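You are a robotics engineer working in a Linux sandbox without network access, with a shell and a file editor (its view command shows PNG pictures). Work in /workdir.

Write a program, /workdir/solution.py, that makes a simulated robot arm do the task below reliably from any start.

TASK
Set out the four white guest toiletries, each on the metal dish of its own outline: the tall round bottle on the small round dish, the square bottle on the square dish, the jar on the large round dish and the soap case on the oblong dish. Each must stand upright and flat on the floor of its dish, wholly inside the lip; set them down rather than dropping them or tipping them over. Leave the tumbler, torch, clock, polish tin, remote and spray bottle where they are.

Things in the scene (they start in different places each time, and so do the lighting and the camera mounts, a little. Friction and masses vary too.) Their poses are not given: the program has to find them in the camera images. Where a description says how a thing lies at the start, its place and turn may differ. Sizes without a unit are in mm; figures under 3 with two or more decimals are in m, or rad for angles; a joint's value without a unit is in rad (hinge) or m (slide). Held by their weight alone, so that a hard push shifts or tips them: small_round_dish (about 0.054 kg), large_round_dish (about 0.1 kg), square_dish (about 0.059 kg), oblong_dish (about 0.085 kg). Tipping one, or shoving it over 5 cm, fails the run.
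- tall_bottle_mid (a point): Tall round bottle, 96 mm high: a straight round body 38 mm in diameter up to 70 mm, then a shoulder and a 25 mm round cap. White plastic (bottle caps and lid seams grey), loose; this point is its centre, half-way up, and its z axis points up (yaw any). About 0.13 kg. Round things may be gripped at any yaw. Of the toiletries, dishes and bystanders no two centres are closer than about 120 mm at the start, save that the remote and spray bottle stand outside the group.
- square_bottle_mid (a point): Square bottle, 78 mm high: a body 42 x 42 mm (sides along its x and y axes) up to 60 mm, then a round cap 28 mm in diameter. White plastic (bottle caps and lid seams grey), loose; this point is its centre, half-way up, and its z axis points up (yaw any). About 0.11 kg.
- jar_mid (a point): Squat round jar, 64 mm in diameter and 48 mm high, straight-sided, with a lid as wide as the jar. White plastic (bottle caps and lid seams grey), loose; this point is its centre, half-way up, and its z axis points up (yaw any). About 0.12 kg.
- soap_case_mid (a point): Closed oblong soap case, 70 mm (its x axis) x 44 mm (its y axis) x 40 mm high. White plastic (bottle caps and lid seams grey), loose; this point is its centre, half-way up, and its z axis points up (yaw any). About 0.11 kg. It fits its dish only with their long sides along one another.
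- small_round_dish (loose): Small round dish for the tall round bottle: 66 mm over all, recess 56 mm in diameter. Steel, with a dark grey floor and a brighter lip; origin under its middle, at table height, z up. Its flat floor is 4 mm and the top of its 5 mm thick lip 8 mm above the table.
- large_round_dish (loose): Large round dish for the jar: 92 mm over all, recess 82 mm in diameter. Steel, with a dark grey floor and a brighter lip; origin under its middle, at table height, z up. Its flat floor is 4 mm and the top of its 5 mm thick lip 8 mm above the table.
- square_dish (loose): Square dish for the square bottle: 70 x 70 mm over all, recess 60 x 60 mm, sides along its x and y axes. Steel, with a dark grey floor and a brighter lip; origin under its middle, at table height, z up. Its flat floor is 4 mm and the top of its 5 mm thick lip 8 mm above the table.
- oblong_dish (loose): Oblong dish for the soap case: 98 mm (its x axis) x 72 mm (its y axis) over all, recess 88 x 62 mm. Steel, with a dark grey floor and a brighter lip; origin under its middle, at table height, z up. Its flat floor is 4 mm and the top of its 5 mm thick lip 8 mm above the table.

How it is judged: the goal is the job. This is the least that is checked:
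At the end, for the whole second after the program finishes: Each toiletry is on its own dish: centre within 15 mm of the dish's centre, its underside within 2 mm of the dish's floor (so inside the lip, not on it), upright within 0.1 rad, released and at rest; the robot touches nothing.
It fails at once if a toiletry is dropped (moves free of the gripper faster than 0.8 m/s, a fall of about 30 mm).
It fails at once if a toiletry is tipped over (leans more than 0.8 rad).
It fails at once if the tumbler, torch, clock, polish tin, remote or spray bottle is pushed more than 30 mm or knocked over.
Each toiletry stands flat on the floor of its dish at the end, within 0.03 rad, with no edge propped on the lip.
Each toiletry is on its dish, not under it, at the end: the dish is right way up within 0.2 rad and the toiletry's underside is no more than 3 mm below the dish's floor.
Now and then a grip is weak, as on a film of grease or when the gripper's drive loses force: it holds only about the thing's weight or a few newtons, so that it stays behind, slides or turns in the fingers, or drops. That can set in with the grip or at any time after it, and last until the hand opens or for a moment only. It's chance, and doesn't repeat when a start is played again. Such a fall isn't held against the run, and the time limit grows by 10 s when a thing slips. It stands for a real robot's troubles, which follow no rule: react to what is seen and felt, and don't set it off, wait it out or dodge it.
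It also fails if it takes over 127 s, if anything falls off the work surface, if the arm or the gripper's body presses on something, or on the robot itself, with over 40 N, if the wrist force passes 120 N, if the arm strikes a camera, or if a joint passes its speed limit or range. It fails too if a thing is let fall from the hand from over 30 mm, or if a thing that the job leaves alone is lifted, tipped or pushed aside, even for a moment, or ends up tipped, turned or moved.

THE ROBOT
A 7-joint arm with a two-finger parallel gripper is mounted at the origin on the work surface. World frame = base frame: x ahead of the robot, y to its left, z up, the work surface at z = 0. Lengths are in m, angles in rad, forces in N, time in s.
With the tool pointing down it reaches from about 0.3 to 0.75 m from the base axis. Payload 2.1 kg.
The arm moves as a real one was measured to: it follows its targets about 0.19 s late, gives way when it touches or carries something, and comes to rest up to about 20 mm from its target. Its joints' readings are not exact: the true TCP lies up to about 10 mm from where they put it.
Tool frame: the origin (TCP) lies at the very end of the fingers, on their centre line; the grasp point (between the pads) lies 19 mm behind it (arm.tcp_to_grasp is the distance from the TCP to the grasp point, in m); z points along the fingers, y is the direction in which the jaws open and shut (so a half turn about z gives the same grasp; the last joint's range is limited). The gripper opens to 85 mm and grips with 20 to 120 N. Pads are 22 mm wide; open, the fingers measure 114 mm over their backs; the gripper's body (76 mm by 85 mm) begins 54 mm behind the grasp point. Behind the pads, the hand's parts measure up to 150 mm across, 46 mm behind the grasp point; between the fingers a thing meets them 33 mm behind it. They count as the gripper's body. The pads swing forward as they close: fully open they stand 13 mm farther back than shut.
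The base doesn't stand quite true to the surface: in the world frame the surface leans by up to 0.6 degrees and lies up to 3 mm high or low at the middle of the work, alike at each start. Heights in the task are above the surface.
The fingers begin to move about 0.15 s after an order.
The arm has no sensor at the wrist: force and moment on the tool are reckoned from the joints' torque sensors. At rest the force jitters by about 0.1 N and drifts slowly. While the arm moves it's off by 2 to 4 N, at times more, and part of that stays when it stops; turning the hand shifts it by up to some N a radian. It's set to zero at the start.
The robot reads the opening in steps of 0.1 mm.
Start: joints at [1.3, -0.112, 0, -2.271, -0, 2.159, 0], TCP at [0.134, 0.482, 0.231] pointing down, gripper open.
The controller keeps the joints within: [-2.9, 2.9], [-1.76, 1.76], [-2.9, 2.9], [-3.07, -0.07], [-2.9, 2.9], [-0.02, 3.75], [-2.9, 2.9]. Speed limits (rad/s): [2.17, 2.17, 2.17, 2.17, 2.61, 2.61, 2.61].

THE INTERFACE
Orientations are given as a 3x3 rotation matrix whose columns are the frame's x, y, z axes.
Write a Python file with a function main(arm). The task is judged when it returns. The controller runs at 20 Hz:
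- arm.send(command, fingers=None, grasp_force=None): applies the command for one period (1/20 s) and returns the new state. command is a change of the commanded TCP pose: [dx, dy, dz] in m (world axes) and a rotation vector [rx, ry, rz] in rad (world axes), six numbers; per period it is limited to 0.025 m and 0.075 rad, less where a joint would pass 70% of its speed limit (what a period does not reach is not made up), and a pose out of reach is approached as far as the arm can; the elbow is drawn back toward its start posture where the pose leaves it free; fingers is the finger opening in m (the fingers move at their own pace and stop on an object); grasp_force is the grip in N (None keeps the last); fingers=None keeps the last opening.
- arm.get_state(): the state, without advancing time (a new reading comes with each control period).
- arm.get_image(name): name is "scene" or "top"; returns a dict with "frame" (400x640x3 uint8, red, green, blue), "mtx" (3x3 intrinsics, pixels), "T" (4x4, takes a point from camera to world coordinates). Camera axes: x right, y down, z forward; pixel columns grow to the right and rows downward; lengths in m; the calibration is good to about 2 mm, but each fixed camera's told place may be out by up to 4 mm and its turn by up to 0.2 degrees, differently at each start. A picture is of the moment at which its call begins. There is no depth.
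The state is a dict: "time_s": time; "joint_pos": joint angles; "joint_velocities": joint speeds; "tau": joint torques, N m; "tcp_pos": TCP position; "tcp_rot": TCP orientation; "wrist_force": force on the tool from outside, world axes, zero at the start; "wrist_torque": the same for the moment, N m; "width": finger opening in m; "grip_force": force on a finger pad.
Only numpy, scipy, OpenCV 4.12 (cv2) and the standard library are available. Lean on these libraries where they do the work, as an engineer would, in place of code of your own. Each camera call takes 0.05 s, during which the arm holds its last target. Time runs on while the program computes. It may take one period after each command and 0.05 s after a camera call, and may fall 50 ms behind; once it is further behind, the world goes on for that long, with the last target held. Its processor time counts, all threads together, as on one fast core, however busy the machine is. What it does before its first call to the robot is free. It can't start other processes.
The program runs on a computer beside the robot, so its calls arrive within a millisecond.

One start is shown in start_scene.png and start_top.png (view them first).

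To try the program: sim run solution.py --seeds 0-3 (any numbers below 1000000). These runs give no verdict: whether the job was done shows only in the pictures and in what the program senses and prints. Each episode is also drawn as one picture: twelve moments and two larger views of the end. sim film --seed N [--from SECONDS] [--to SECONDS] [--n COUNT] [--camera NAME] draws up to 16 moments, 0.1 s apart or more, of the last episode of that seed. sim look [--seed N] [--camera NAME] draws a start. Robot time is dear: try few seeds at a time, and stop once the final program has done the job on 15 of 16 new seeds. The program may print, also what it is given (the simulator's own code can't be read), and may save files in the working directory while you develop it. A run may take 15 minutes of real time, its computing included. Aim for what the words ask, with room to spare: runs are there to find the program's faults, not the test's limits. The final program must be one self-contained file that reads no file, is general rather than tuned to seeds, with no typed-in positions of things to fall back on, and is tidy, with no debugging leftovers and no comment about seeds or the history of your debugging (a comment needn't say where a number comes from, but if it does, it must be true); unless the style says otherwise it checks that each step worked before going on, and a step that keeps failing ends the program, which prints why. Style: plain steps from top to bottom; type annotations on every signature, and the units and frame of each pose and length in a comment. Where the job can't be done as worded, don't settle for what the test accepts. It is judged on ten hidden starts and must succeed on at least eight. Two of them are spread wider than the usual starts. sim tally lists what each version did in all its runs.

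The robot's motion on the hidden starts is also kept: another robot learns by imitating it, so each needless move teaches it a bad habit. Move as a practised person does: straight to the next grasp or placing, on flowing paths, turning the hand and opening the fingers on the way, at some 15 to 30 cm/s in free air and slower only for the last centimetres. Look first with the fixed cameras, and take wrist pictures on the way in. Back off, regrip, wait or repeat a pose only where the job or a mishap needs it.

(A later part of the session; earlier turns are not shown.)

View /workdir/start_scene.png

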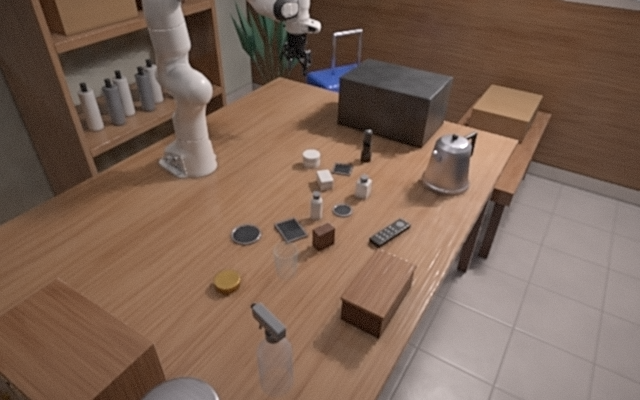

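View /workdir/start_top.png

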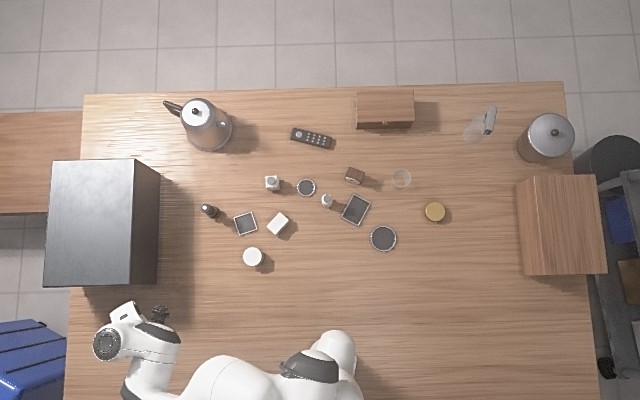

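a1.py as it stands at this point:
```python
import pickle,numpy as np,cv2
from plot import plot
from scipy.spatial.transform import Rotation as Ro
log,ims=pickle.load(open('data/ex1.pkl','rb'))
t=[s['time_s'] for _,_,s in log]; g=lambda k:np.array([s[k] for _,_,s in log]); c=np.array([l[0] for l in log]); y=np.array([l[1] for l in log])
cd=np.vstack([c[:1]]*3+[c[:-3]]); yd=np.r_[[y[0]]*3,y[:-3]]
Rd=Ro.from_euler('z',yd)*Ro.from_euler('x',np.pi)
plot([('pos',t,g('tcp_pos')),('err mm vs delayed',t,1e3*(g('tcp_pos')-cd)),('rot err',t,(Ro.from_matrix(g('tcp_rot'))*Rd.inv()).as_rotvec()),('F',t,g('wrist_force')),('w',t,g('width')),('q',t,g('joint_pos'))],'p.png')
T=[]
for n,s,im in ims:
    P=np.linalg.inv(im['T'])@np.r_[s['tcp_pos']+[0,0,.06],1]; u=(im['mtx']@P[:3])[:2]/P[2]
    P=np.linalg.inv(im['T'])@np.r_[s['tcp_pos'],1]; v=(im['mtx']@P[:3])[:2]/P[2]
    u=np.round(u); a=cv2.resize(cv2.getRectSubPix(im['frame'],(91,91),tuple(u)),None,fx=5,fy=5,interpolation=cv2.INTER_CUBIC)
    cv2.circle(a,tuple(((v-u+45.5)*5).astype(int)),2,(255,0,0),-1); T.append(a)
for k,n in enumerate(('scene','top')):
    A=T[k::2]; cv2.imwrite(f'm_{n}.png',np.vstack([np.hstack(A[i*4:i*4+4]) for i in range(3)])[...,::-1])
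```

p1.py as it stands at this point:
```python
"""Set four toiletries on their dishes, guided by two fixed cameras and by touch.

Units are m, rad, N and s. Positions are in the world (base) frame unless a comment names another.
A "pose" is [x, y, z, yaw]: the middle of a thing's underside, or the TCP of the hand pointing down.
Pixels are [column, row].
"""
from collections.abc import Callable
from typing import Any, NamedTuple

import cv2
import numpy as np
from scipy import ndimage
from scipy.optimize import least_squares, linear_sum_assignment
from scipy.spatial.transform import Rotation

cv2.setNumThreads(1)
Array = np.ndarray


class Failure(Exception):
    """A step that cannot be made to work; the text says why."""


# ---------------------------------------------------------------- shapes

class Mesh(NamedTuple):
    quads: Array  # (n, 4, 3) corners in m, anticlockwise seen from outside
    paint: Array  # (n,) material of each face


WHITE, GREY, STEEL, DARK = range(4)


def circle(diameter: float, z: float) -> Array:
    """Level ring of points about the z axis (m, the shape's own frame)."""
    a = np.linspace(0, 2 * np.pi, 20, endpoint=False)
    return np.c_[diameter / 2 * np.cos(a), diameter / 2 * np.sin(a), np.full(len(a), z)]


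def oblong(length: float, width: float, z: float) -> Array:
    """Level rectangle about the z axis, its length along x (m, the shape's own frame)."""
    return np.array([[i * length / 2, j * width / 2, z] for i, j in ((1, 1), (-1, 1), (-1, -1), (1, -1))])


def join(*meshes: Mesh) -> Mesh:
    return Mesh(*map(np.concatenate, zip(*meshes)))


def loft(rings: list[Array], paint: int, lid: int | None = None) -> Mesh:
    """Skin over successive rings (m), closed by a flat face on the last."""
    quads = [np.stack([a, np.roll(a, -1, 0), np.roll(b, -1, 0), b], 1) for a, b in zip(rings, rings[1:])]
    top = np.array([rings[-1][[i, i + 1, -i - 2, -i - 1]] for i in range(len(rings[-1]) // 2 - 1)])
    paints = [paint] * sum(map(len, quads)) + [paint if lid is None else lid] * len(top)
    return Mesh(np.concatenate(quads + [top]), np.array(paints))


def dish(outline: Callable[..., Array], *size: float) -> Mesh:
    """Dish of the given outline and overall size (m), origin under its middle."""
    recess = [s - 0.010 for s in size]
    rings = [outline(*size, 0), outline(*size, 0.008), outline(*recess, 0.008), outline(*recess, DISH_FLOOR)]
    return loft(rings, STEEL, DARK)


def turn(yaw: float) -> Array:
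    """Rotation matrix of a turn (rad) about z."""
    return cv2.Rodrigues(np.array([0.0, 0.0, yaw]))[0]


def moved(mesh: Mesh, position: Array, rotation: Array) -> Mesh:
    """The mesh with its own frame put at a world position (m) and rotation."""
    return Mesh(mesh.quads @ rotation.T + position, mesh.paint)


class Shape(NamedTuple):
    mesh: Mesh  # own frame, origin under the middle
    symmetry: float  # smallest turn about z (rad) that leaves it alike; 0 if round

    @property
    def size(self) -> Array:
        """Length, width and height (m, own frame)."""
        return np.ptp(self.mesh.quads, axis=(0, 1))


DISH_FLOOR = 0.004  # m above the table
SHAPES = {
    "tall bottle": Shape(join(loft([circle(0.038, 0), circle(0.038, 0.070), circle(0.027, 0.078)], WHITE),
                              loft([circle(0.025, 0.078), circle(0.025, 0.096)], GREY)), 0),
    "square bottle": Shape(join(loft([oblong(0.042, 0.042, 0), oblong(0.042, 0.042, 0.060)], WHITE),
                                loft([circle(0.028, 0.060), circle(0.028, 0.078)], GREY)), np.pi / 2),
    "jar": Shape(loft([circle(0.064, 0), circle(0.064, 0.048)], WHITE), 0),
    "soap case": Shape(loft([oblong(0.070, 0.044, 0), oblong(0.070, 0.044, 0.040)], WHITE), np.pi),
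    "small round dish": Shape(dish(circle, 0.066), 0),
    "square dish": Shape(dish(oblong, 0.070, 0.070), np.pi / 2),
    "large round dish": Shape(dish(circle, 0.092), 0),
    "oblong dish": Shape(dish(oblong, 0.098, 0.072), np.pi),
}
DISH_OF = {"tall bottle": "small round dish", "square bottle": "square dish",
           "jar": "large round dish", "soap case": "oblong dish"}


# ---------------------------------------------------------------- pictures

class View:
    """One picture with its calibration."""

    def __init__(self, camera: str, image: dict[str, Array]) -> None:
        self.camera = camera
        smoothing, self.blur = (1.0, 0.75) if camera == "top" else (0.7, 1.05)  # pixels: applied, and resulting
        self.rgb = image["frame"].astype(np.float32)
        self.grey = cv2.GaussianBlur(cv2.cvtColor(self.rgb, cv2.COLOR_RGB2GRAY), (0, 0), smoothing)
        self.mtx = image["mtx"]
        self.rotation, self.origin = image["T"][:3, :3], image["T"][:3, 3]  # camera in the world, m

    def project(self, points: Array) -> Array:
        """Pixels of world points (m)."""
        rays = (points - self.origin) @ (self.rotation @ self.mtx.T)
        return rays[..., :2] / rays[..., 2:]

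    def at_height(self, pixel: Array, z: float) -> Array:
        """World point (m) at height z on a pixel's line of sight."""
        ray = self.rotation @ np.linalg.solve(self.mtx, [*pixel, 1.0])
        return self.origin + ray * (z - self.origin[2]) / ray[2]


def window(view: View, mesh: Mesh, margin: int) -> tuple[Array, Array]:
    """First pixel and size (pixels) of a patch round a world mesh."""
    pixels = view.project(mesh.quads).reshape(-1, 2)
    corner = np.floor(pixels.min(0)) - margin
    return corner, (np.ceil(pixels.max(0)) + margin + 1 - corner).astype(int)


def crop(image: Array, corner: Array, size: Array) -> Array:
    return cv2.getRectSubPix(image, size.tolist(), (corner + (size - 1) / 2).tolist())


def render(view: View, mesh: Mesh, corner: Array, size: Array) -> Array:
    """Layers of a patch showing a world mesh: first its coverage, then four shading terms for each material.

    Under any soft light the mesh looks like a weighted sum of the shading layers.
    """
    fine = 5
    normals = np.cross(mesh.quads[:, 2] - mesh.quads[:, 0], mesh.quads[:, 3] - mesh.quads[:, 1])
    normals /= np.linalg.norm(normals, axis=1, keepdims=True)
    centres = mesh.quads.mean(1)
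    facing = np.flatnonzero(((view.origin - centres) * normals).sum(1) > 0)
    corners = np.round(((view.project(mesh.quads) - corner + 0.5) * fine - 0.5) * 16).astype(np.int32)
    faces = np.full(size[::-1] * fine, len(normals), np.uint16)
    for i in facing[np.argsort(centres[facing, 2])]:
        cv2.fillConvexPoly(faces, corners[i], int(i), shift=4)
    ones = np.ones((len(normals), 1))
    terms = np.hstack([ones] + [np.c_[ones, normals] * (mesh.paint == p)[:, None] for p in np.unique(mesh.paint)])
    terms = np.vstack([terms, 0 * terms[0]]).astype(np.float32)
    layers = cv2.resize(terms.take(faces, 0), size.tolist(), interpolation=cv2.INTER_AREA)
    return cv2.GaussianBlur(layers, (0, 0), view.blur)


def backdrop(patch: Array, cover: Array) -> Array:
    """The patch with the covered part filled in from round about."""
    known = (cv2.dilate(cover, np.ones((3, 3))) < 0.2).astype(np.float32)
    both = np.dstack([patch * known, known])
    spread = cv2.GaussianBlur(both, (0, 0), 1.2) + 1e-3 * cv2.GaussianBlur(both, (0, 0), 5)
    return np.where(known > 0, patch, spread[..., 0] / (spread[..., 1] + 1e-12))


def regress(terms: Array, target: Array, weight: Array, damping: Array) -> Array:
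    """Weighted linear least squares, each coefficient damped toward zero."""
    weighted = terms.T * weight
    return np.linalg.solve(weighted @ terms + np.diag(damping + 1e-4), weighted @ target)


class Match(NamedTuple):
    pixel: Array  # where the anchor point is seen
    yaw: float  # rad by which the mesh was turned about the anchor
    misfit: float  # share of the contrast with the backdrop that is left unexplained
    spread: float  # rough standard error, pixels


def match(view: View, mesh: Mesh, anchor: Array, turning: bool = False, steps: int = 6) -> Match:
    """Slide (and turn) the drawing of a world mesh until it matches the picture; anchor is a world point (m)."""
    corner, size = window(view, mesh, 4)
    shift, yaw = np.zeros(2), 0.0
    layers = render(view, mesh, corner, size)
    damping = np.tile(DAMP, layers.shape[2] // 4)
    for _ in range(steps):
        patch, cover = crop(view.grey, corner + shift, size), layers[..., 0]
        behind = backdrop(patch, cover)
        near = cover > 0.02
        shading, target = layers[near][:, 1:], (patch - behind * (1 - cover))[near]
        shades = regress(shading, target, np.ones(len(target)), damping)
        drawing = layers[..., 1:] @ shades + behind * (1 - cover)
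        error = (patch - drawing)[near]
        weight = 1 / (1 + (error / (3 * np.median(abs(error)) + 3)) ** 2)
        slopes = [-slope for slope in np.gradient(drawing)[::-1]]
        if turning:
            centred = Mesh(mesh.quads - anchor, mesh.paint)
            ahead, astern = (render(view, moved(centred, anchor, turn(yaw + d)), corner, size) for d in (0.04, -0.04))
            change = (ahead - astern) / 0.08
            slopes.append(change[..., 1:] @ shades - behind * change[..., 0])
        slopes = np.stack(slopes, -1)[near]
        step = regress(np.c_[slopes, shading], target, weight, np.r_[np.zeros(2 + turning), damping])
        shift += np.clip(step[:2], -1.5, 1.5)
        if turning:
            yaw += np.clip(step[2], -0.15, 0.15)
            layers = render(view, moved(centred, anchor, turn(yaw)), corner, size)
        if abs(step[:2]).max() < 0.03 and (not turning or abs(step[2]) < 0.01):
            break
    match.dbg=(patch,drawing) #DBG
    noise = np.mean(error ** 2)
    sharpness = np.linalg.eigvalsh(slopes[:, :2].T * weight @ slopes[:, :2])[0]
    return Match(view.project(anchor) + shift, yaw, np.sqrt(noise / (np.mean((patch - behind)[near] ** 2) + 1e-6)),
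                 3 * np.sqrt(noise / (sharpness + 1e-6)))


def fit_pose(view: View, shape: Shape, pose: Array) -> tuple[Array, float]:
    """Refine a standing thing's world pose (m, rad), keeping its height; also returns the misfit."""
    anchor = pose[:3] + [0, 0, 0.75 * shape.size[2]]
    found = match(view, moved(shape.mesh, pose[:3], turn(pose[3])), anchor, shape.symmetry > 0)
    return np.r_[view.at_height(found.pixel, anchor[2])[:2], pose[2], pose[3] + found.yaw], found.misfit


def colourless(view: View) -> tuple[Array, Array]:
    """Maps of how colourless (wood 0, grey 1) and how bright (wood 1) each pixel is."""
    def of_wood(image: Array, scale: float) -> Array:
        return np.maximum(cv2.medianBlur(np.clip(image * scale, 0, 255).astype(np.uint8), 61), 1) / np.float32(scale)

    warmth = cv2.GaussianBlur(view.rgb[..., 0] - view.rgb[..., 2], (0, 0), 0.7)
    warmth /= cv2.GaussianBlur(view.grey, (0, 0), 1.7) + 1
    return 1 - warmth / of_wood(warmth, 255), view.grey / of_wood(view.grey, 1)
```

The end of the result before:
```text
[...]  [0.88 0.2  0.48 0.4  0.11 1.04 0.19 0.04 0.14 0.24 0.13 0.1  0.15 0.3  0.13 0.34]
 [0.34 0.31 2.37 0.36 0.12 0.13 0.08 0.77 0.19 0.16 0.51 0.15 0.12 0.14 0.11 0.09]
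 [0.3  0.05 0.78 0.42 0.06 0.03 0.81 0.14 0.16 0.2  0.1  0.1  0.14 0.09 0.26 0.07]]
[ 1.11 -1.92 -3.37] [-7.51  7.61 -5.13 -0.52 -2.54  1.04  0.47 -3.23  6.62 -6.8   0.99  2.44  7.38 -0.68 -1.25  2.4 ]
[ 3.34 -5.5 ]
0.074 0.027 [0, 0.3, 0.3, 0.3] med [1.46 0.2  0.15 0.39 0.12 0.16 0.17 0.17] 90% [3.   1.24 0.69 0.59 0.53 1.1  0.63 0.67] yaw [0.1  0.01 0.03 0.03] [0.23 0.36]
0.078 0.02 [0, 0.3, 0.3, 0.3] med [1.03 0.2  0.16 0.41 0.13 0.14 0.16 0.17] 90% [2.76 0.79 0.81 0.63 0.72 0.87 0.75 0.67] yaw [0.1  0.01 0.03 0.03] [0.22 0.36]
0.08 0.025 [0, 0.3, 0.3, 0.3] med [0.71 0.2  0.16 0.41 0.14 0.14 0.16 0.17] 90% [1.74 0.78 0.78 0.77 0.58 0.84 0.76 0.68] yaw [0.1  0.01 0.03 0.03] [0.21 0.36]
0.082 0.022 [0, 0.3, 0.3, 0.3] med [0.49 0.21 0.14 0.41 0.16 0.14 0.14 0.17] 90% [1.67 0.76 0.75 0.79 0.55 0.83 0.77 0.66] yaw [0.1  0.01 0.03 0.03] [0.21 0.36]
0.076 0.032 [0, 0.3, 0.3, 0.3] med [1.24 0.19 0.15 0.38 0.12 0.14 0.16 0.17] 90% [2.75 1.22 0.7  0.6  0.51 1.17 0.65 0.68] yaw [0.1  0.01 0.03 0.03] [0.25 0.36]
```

```bash
cd /workdir; sed -i 's/^for DAMP in .*/DAMP=[0,.3,.3,.3]/; /^print(np.median(R/,/^print(least/d; s/^for z,dd in .*/for z,dd in ((.082,.025),(.084,.022),(.084,.018),(.082,.016),(.086,.022)):/' t4.py; OPENBLAS_NUM_THREADS=1 python3 t4.py
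cat > p3.py <<'E'


# ---------------------------------------------------------------- where the hand really is

# Modified Denavit-Hartenberg links of the arm: a (m), d (m), alpha (quarter turns).
LINKS = [(0, 0.333, 0), (0, 0, -1), (0, 0.316, 1), (0.0825, 0, 1), (-0.0825, 0.384, -1), (0, 0, 1), (0.088, 0, 1)]
FLIP = np.diag([1.0, -1.0, -1.0])  # "upright hand frame": the tool frame turned about x, so that z points to the wrist
KNUCKLES = 0.07  # m behind the TCP: the middle of the gripper's outline
CAP = 0.357  # m behind the TCP: the dark round cap on the last joint
CAP_MESH = loft([circle(0.0705, CAP), circle(0.040, CAP + 0.004)], DARK)


def joint_axes(angles: Array) -> tuple[Array, Array]:
    """A world point (m) on each joint's axis, and the axis's direction, at the given joint angles (rad)."""
    point, rotation, points, axes = np.zeros(3), np.eye(3), [], []
    for (a, d, alpha), angle in zip(LINKS, angles):
        point = point + a * rotation[:, 0]
        rotation = rotation @ cv2.Rodrigues(np.array([alpha * np.pi / 2, 0, 0]))[0] @ turn(angle)
        point = point + d * rotation[:, 2]
        points.append(point)
        axes.append(rotation[:, 2])
    return np.array(points), np.array(axes)


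def tip_setback(opening: float) -> float:
    """How far (m) the fingertips stand behind the TCP at a given opening (m)."""
    return 0.0572 - np.sqrt(0.0575 ** 2 - (opening / 2 - 0.0057) ** 2)


G=np.array([.075,.112,.155,.070,.030,.089,.022,.008,.035,.010,.022,.013,.018,.012,.018,.014,.0315,.0038,0.,.06])
def gripper_mesh(opening: float) -> Mesh:
    """The gripper at a given opening (m), in the upright hand frame."""
    def bar(start: Array, end: Array, width: float, thickness: float) -> Mesh:
        along = np.r_[0, end - start] / np.linalg.norm(end - start)
        rings = [oblong(1e-4, 1e-4, 0), oblong(width, thickness, 0), oblong(width, thickness, np.linalg.norm(end - start))]
        return moved(loft(rings, DARK), np.r_[0, start], np.array([[1, 0, 0], [0, along[2], -along[1]], along]).T)

    tip = np.array([opening / 2 + 0.004, tip_setback(opening)])  # (y, z), as are the linkage's pivots
    inner, outer, knuckle = np.array([0.0132, 0.1017]), np.array([0.0306, 0.1077]), tip + [0.0035, 0.0445]
    swing = np.arctan2(0.037, 0.044) - np.arcsin((knuckle - inner)[0] / 0.0575)
    elbow, heel = outer + turn(-swing)[:2, :2] @ [G[16], G[17]], knuckle + [0.018, 0.0065]
    finger = join(bar(tip+[0,G[18]], tip + [0, 0.0375], G[6], G[7]), bar(tip + [0.004, 0.022], knuckle, 0.015, 0.010),
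                  bar(inner, knuckle, G[8], G[9]), bar(elbow, heel, G[10], G[11]),
                  bar(outer, elbow, G[12], G[13]), bar(knuckle, heel, G[14], G[15]))
    body = loft([circle(G[19], G[1]-.008), circle(G[0], G[1]), circle(G[0], G[2])], DARK)
    palm = loft([oblong(G[4], G[3]-.02, G[5]), oblong(G[19], G[3], G[1])], DARK)
    wrist = loft([circle(0.088, 0.180), circle(0.088, 0.200)], WHITE)
    return join(finger, moved(finger, np.zeros(3), turn(np.pi)), palm, body)
E
cat > t5.py <<'E'
import pickle,time,sys
exec(open('p1.py').read()+open('p2.py').read()+open('p3.py').read()); DAMP=[0,.3,.3,.3]
np.set_printoptions(precision=3,suppress=True,linewidth=200)
log,ims=pickle.load(open('data/ex1.pkl','rb'));T=[]
for n,s,im in ims:
    v=View(n,im);R=s['tcp_rot']@FLIP;p=s['tcp_pos']
    for mesh,h in ([(gripper_mesh(s['width']),KNUCKLES)] if n=='scene' else [])+[(CAP_MESH,CAP)]:
        t=time.process_time();a=p+R[:,2]*h;m=match(v,moved(mesh,p,R),a,steps=12)
        print(n,h,m.pixel-v.project(a),round(m.misfit,2),round(m.spread,2),round(time.process_time()-t,3),s['tcp_rot'].T@(p-joint_axes(s['joint_pos'])[0][-1]))
        T.append(np.vstack([cv2.resize(a,(150,170),interpolation=cv2.INTER_CUBIC) for a in (*match.dbg,128+2*np.subtract(*match.dbg))]))
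cv2.imwrite('z.png',np.vstack([np.hstack(T[k::3]) for k in range(3)]).clip(0,255).astype(np.uint8))
E
OPENBLAS_NUM_THREADS=1 python3 t5.py
```

View /workdir/z.png

```text
0.082 0.025 [0, 0.3, 0.3, 0.3] med [0.53 0.21 0.14 0.41 0.15 0.14 0.14 0.18] 90% [1.66 0.76 0.75 0.79 0.56 0.84 0.77 0.66] yaw [0.1  0.01 0.03 0.03] [0.21 0.36]
0.084 0.022 [0, 0.3, 0.3, 0.3] med [0.38 0.19 0.32 0.4  0.14 0.16 0.16 0.2 ] 90% [1.65 0.74 0.72 0.79 0.53 0.89 0.86 0.66] yaw [0.1  0.01 0.03 0.03] [0.21 0.36]
0.084 0.018 [0, 0.3, 0.3, 0.3] med [0.37 0.2  0.26 0.39 0.14 0.15 0.16 0.2 ] 90% [1.56 0.73 0.7  0.78 0.53 0.9  0.86 0.66] yaw [0.1  0.01 0.03 0.03] [0.21 0.36]
0.082 0.016 [0, 0.3, 0.3, 0.3] med [0.49 0.21 0.14 0.41 0.15 0.14 0.14 0.18] 90% [1.65 0.74 0.74 0.79 0.55 0.85 0.77 0.66] yaw [0.1  0.01 0.03 0.03] [0.21 0.36]
0.086 0.022 [0, 0.3, 0.3, 0.3] med [0.42 0.17 0.17 0.35 0.13 0.23 0.21 0.23] 90% [0.8  1.18 0.64 0.85 0.39 0.94 0.78 0.66] yaw [0.1  0.01 0.03 0.03] [0.22 0.36]
scene 0.07 [-0.717 -0.599] 0.31 0.21 0.004 [ 0.   -0.    0.28]
scene 0.357 [ 3.435 -1.07 ] 1.19 0.65 0.003 [ 0.   -0.    0.28]
top 0.357 [-3.441  0.785] 0.22 0.19 0.003 [ 0.   -0.    0.28]
scene 0.07 [ 1.319 -0.467] 0.41 0.33 0.005 [-0.   -0.    0.28]
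scene 0.357 [-4.855  2.845] 0.48 0.69 0.003 [-0.   -0.    0.28]
top 0.357 [-2.818  0.478] 0.28 0.21 0.002 [ 0.   -0.    0.28]
scene 0.07 [ 0.901 -0.963] 0.51 0.22 0.005 [-0.    0.    0.28]
scene 0.357 [1.059 3.016] 0.39 0.72 0.003 [-0.    0.    0.28]
top 0.357 [-2.433  0.423] 0.38 0.3 0.003 [-0.   -0.    0.28]
scene 0.07 [2.506 0.073] 0.44 0.22 0.006 [-0.   -0.    0.28]
scene 0.357 [0.225 3.239] 0.27 0.26 0.003 [-0.   -0.    0.28]
top 0.357 [-2.436  0.478] 0.25 0.2 0.003 [-0.    0.    0.28]
scene 0.07 [ 2.619 -0.275] 0.43 0.21 0.005 [ 0.   -0.    0.28]
scene 0.357 [0.112 3.107] 0.3 0.28 0.003 [ 0.   -0.    0.28]
top 0.357 [-2.314  0.461] 0.24 0.19 0.003 [-0.   -0.    0.28]
scene 0.07 [ 2.606 -0.568] 0.43 0.21 0.005 [-0.   -0.    0.28]
scene 0.357 [0.24 3.17] 0.3 0.28 0.003 [-0.   -0.    0.28]
top 0.357 [-2.322  0.563] 0.25 0.2 0.004 [-0.   -0.    0.28]
scene 0.07 [2.583 2.578] 0.53 0.47 0.006 [ 0.   -0.    0.28]
scene 0.357 [0.249 3.184] 0.28 0.26 0.003 [ 0.   -0.    0.28]
top 0.357 [-1.998  0.891] 0.26 0.22 0.004 [ 0.   -0.    0.28]
scene 0.07 [ 2.385 -0.487] 0.45 0.19 0.006 [-0.   -0.    0.28]
scene 0.357 [0.204 3.019] 0.28 0.25 0.003 [-0.   -0.    0.28]
top 0.357 [-2.528  0.329] 0.28 0.25 0.003 [ 0.   -0.    0.28]
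scene 0.07 [ 2.422 -0.351] 0.38 0.26 0.007 [0.   0.   0.28]
scene 0.357 [1.104 1.619] 0.31 0.3 0.002 [0.   0.   0.28]
top 0.357 [-2.207  0.506] 0.27 0.23 0.004 [ 0.   -0.    0.28]
scene 0.07 [ 2.78  -0.411] 0.47 0.22 0.004 [-0.   -0.    0.28]
scene 0.357 [0.017 1.45 ] 0.25 0.32 0.003 [-0.   -0.    0.28]
top 0.357 [-2.204  0.652] 0.25 0.2 0.003 [-0.   -0.    0.28]
scene 0.07 [0.559 1.617] 0.7 0.31 0.006 [0.   0.   0.28]
scene 0.357 [-2.617  3.419] 0.44 0.75 0.003 [0.   0.   0.28]
top 0.357 [-2.818  0.493] 0.35 0.29 0.003 [0.   0.   0.28]
scene 0.07 [ 1.35  -1.109] 0.49 0.22 0.004 [ 0.   -0.    0.28]
scene 0.357 [0.202 0.827] 0.36 0.32 0.002 [ 0.   -0.    0.28]
top 0.357 [-2.544  0.369] 0.31 0.23 0.004 [-0.   -0.    0.28]
```

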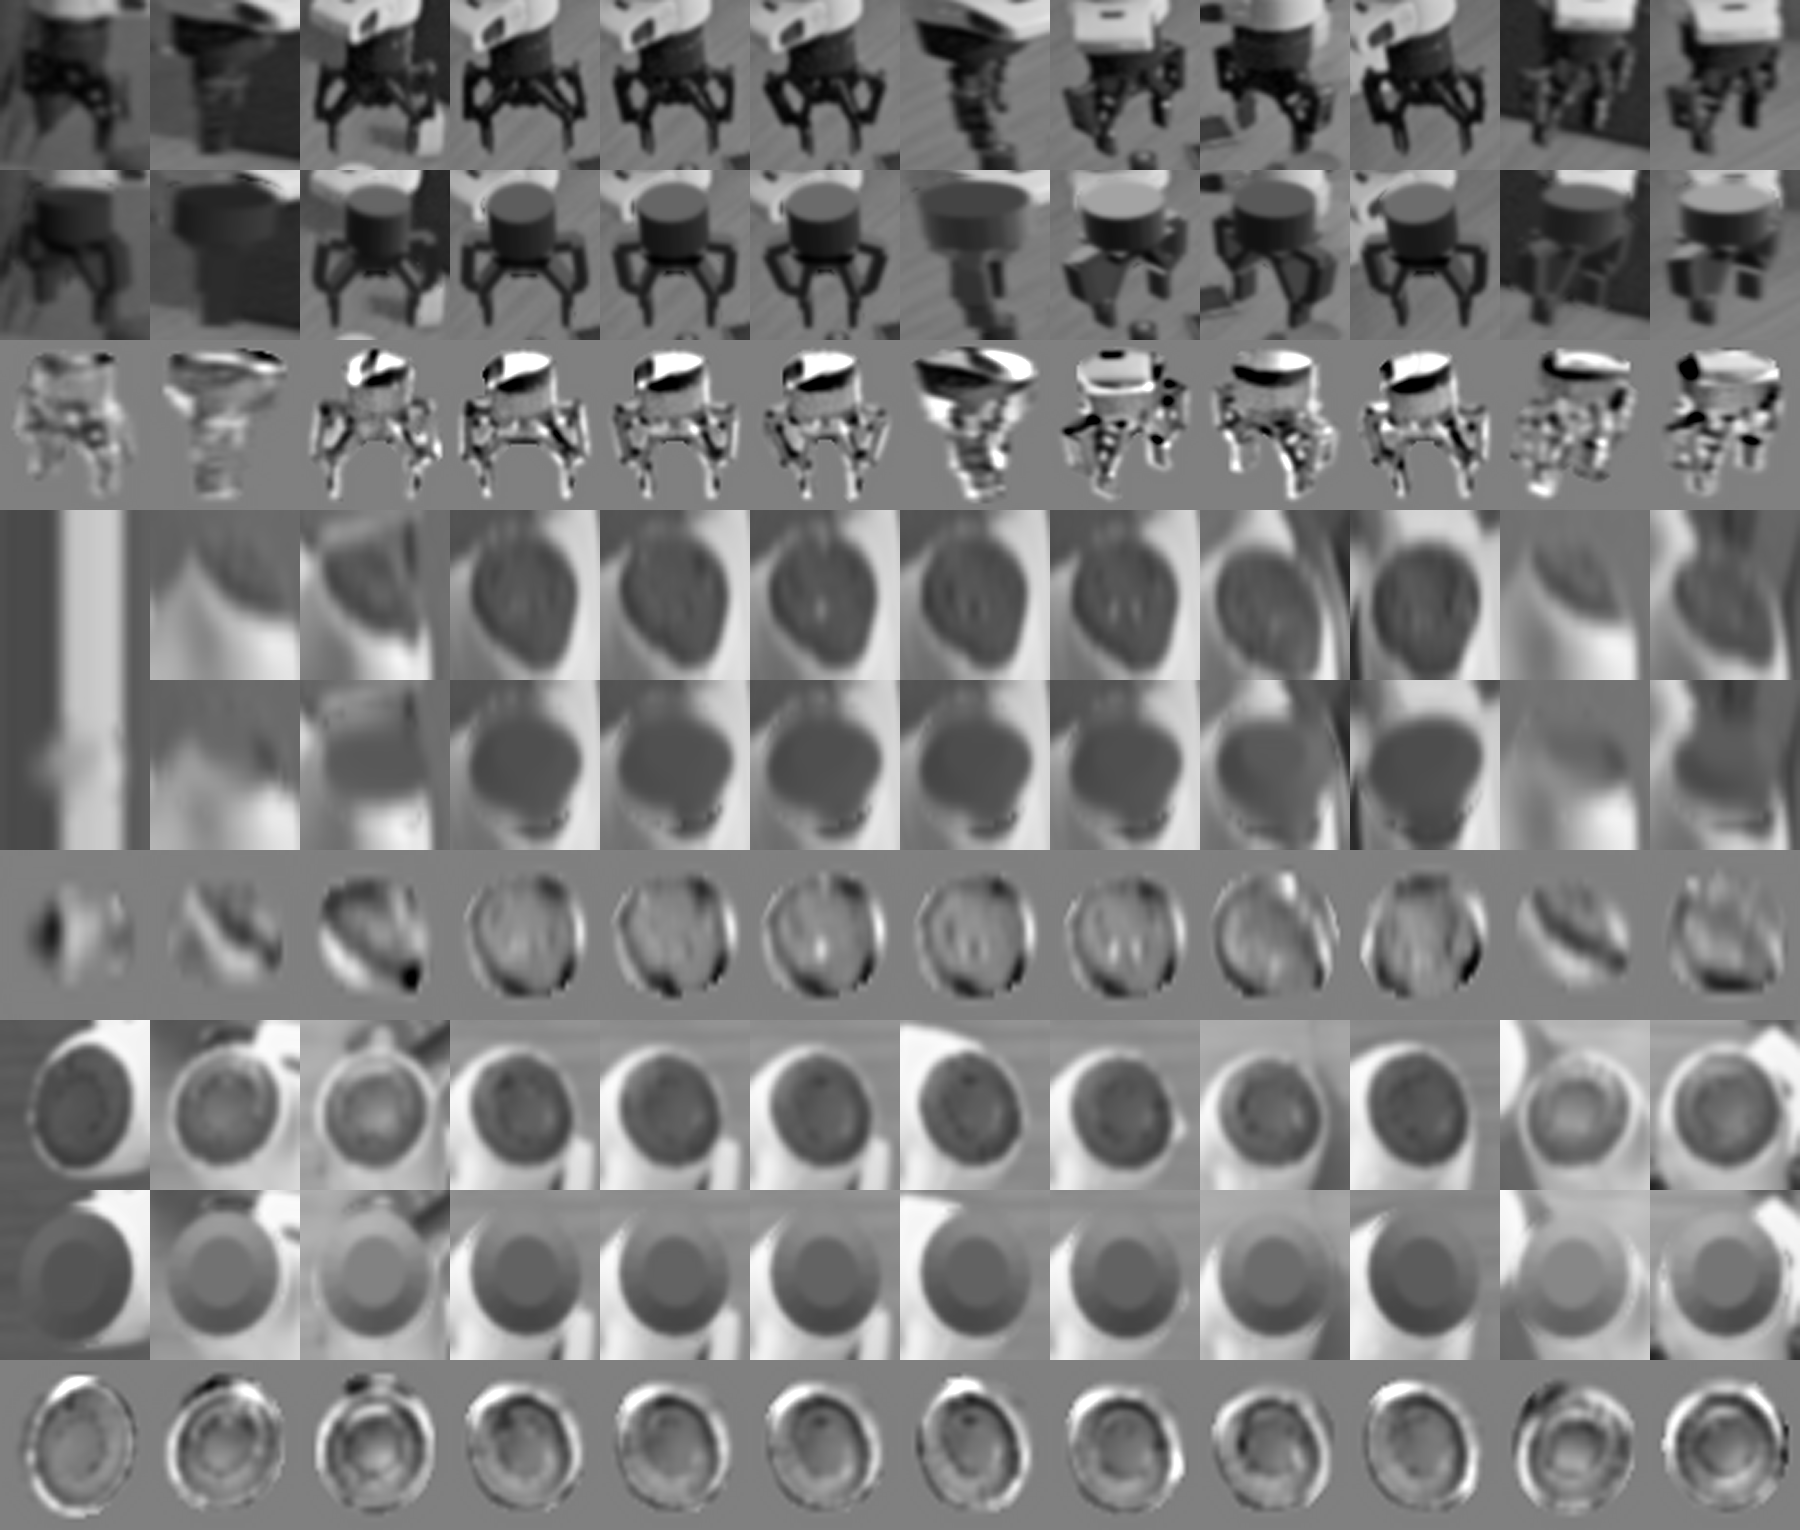

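```bash
cd /workdir; python3 - <<'E'
s=open('p1.py').read()
s=s.replace("circle(0.027, 0.078)","circle(0.022, 0.085)").replace("circle(0.025, 0.078)","circle(0.025, 0.083)").replace("DAMP","[0, 0.3, 0.3, 0.3]")
s=s.replace('''turning: bool = False, steps: int = 6) -> Match:
    """Slide (and turn) the drawing of a world mesh until it matches the picture; anchor is a world point (m)."""''','''turning: bool = False, ignore: Mesh | None = None) -> Match:
    """Slide (and turn) the drawing of a world mesh until it matches the picture.

    The anchor is a world point (m) of the mesh. Pixels that the world mesh `ignore` covers are left out.
    """''').replace("range(steps)","range(10)")
s=s.replace("    damping = np.tile","    hidden = 0 * layers[..., 0] if ignore is None else render(view, ignore, corner, size)[..., 0]\n    damping = np.tile")
s=s.replace("backdrop(patch, cover)\n        near = cover > 0.02","backdrop(patch, cover + hidden)\n        near = (cover > 0.02) & (hidden < 0.1)")
open('p1.py','w').write(s)
s=open('p3.py').read()
s=s.replace("CAP_MESH = loft([circle(0.0705, CAP), circle(0.040, CAP + 0.004)], DARK)","""def capm(c): return join(loft([circle(c[0], CAP - c[1]), circle(c[2], CAP)], WHITE),
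                loft([circle(c[2], CAP), circle(c[3], CAP + c[4])], GREY),loft([circle(c[3], CAP+c[4]), circle(c[5], CAP + c[4]+.002)], DARK,STEEL))
CAP_MESH=capm([.082,.006,.071,.06,.004,.03])
WRIST_MESH = join(loft([circle(0.090, 0.160), circle(0.100, 0.170), circle(0.100, 0.230)], WHITE),
                  moved(loft([oblong(0.100, 0.070, 0.172), oblong(0.100, 0.070, 0.220)], WHITE),
                        turn(-np.pi / 4) @ [0.045, 0, 0], turn(-np.pi / 4)))""")
open('p3.py','w').write(s)
E
cat > t5.py <<'E'
import pickle,time,sys
exec(open('p1.py').read()+open('p2.py').read()+open('p3.py').read())
np.set_printoptions(precision=4,suppress=True,linewidth=200)
log,ims=pickle.load(open('data/ex1.pkl','rb'));V=[(View(n,im),s) for n,s,im in ims]
G[2]=.17;C=np.array([.082,.006,.071,.06,.004,.03])
def run(v,s):
    R=s['tcp_rot']@FLIP;p=s['tcp_pos']
    if v.camera=='scene': a=p+R[:,2]*KNUCKLES; m=match(v,moved(gripper_mesh(s['width']),p,R),a,ignore=moved(WRIST_MESH,p,R))
    else: a=p+R[:,2]*CAP; m=match(v,moved(capm(C),p,R),a)
    return m,m.pixel-v.project(a)
for X,S in ((G,[V[2*i] for i in (2,3,4,5,6,7,8,9,11)]),(C,V[1::2])):
    f=lambda:np.mean([run(*x)[0].misfit for x in S]); b=f()
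    for st in (.004,.003,.002,.002,.001):
        for i in range(len(X)):
            if X is G and i in(2,18): continue
            for d in (st,-st):
                X[i]+=d; c=f() if X[i]>.001 or i==17 else 9
                if c<b: b=c;break
                X[i]-=d
        print(b,X.tolist() if st==.001 else '')
T=[]
for v,s in V:
    m,d=run(v,s);print(v.camera,d.round(2),round(m.misfit,2),round(m.spread,2))
    T.append(np.vstack([cv2.resize(a,(150,170),interpolation=cv2.INTER_CUBIC) for a in (*match.dbg,128+2*np.subtract(*match.dbg))]))
cv2.imwrite('z.png',np.vstack([np.hstack(T[k::2]) for k in range(2)]).clip(0,255).astype(np.uint8));print(G,C)
E
OPENBLAS_NUM_THREADS=1 python3 t5.py
```

View /workdir/z.png

```text
0.24719226491392046 
0.227049334172739 
0.22207194423572735 
0.21992908748885476 
0.2181141454755046 [0.06899999999999999, 0.111, 0.17, 0.062, 0.038000000000000006, 0.08199999999999999, 0.020999999999999998, 0.002, 0.031000000000000007, 0.008, 0.020999999999999998, 0.009999999999999998, 0.013999999999999999, 0.006, 0.012, 0.011, 0.0295, 0.0007999999999999995, 0.0, 0.04799999999999999]
0.2111885524611048 
0.20154156413209226 
0.18901905035440394 
0.1837725625817717 
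0.1825017501744657 [0.076, 0.003000000000000001, 0.074, 0.064, 0.003, 0.04200000000000001]
scene [-1.02 -0.26] 0.27 0.27
top [-1.11  0.73] 0.17 0.1
scene [ 0.62 -0.82] 0.38 0.31
top [-1.76  1.92] 0.21 0.12
scene [ 0.68 -0.17] 0.22 0.13
top [-2.27  2.14] 0.3 0.14
scene [2.48 0.45] 0.2 0.12
top [-3.69  2.06] 0.15 0.09
scene [2.58 0.57] 0.19 0.11
top [-3.6   2.12] 0.13 0.08
scene [2.6  0.73] 0.18 0.11
top [-3.58  2.14] 0.13 0.08
scene [ 1.54 -5.73] 0.24 0.5
top [-3.38  2.43] 0.12 0.08
scene [ 2.28 -0.28] 0.22 0.19
top [-3.65  2.1 ] 0.14 0.08
scene [ 2.44 -0.84] 0.22 0.2
top [-3.32  2.6 ] 0.17 0.1
scene [2.55 0.59] 0.21 0.13
top [-3.82  1.83] 0.14 0.09
scene [ 0.15 -0.  ] 0.68 0.32
top [-1.81  1.92] 0.32 0.16
scene [ 0.96 -0.81] 0.27 0.26
top [-2.64  1.75] 0.2 0.12
[0.069  0.111  0.17   0.062  0.038  0.082  0.021  0.002  0.031  0.008  0.021  0.01   0.014  0.006  0.012  0.011  0.0295 0.0008 0.     0.048 ] [0.076 0.003 0.074 0.064 0.003 0.042]
```

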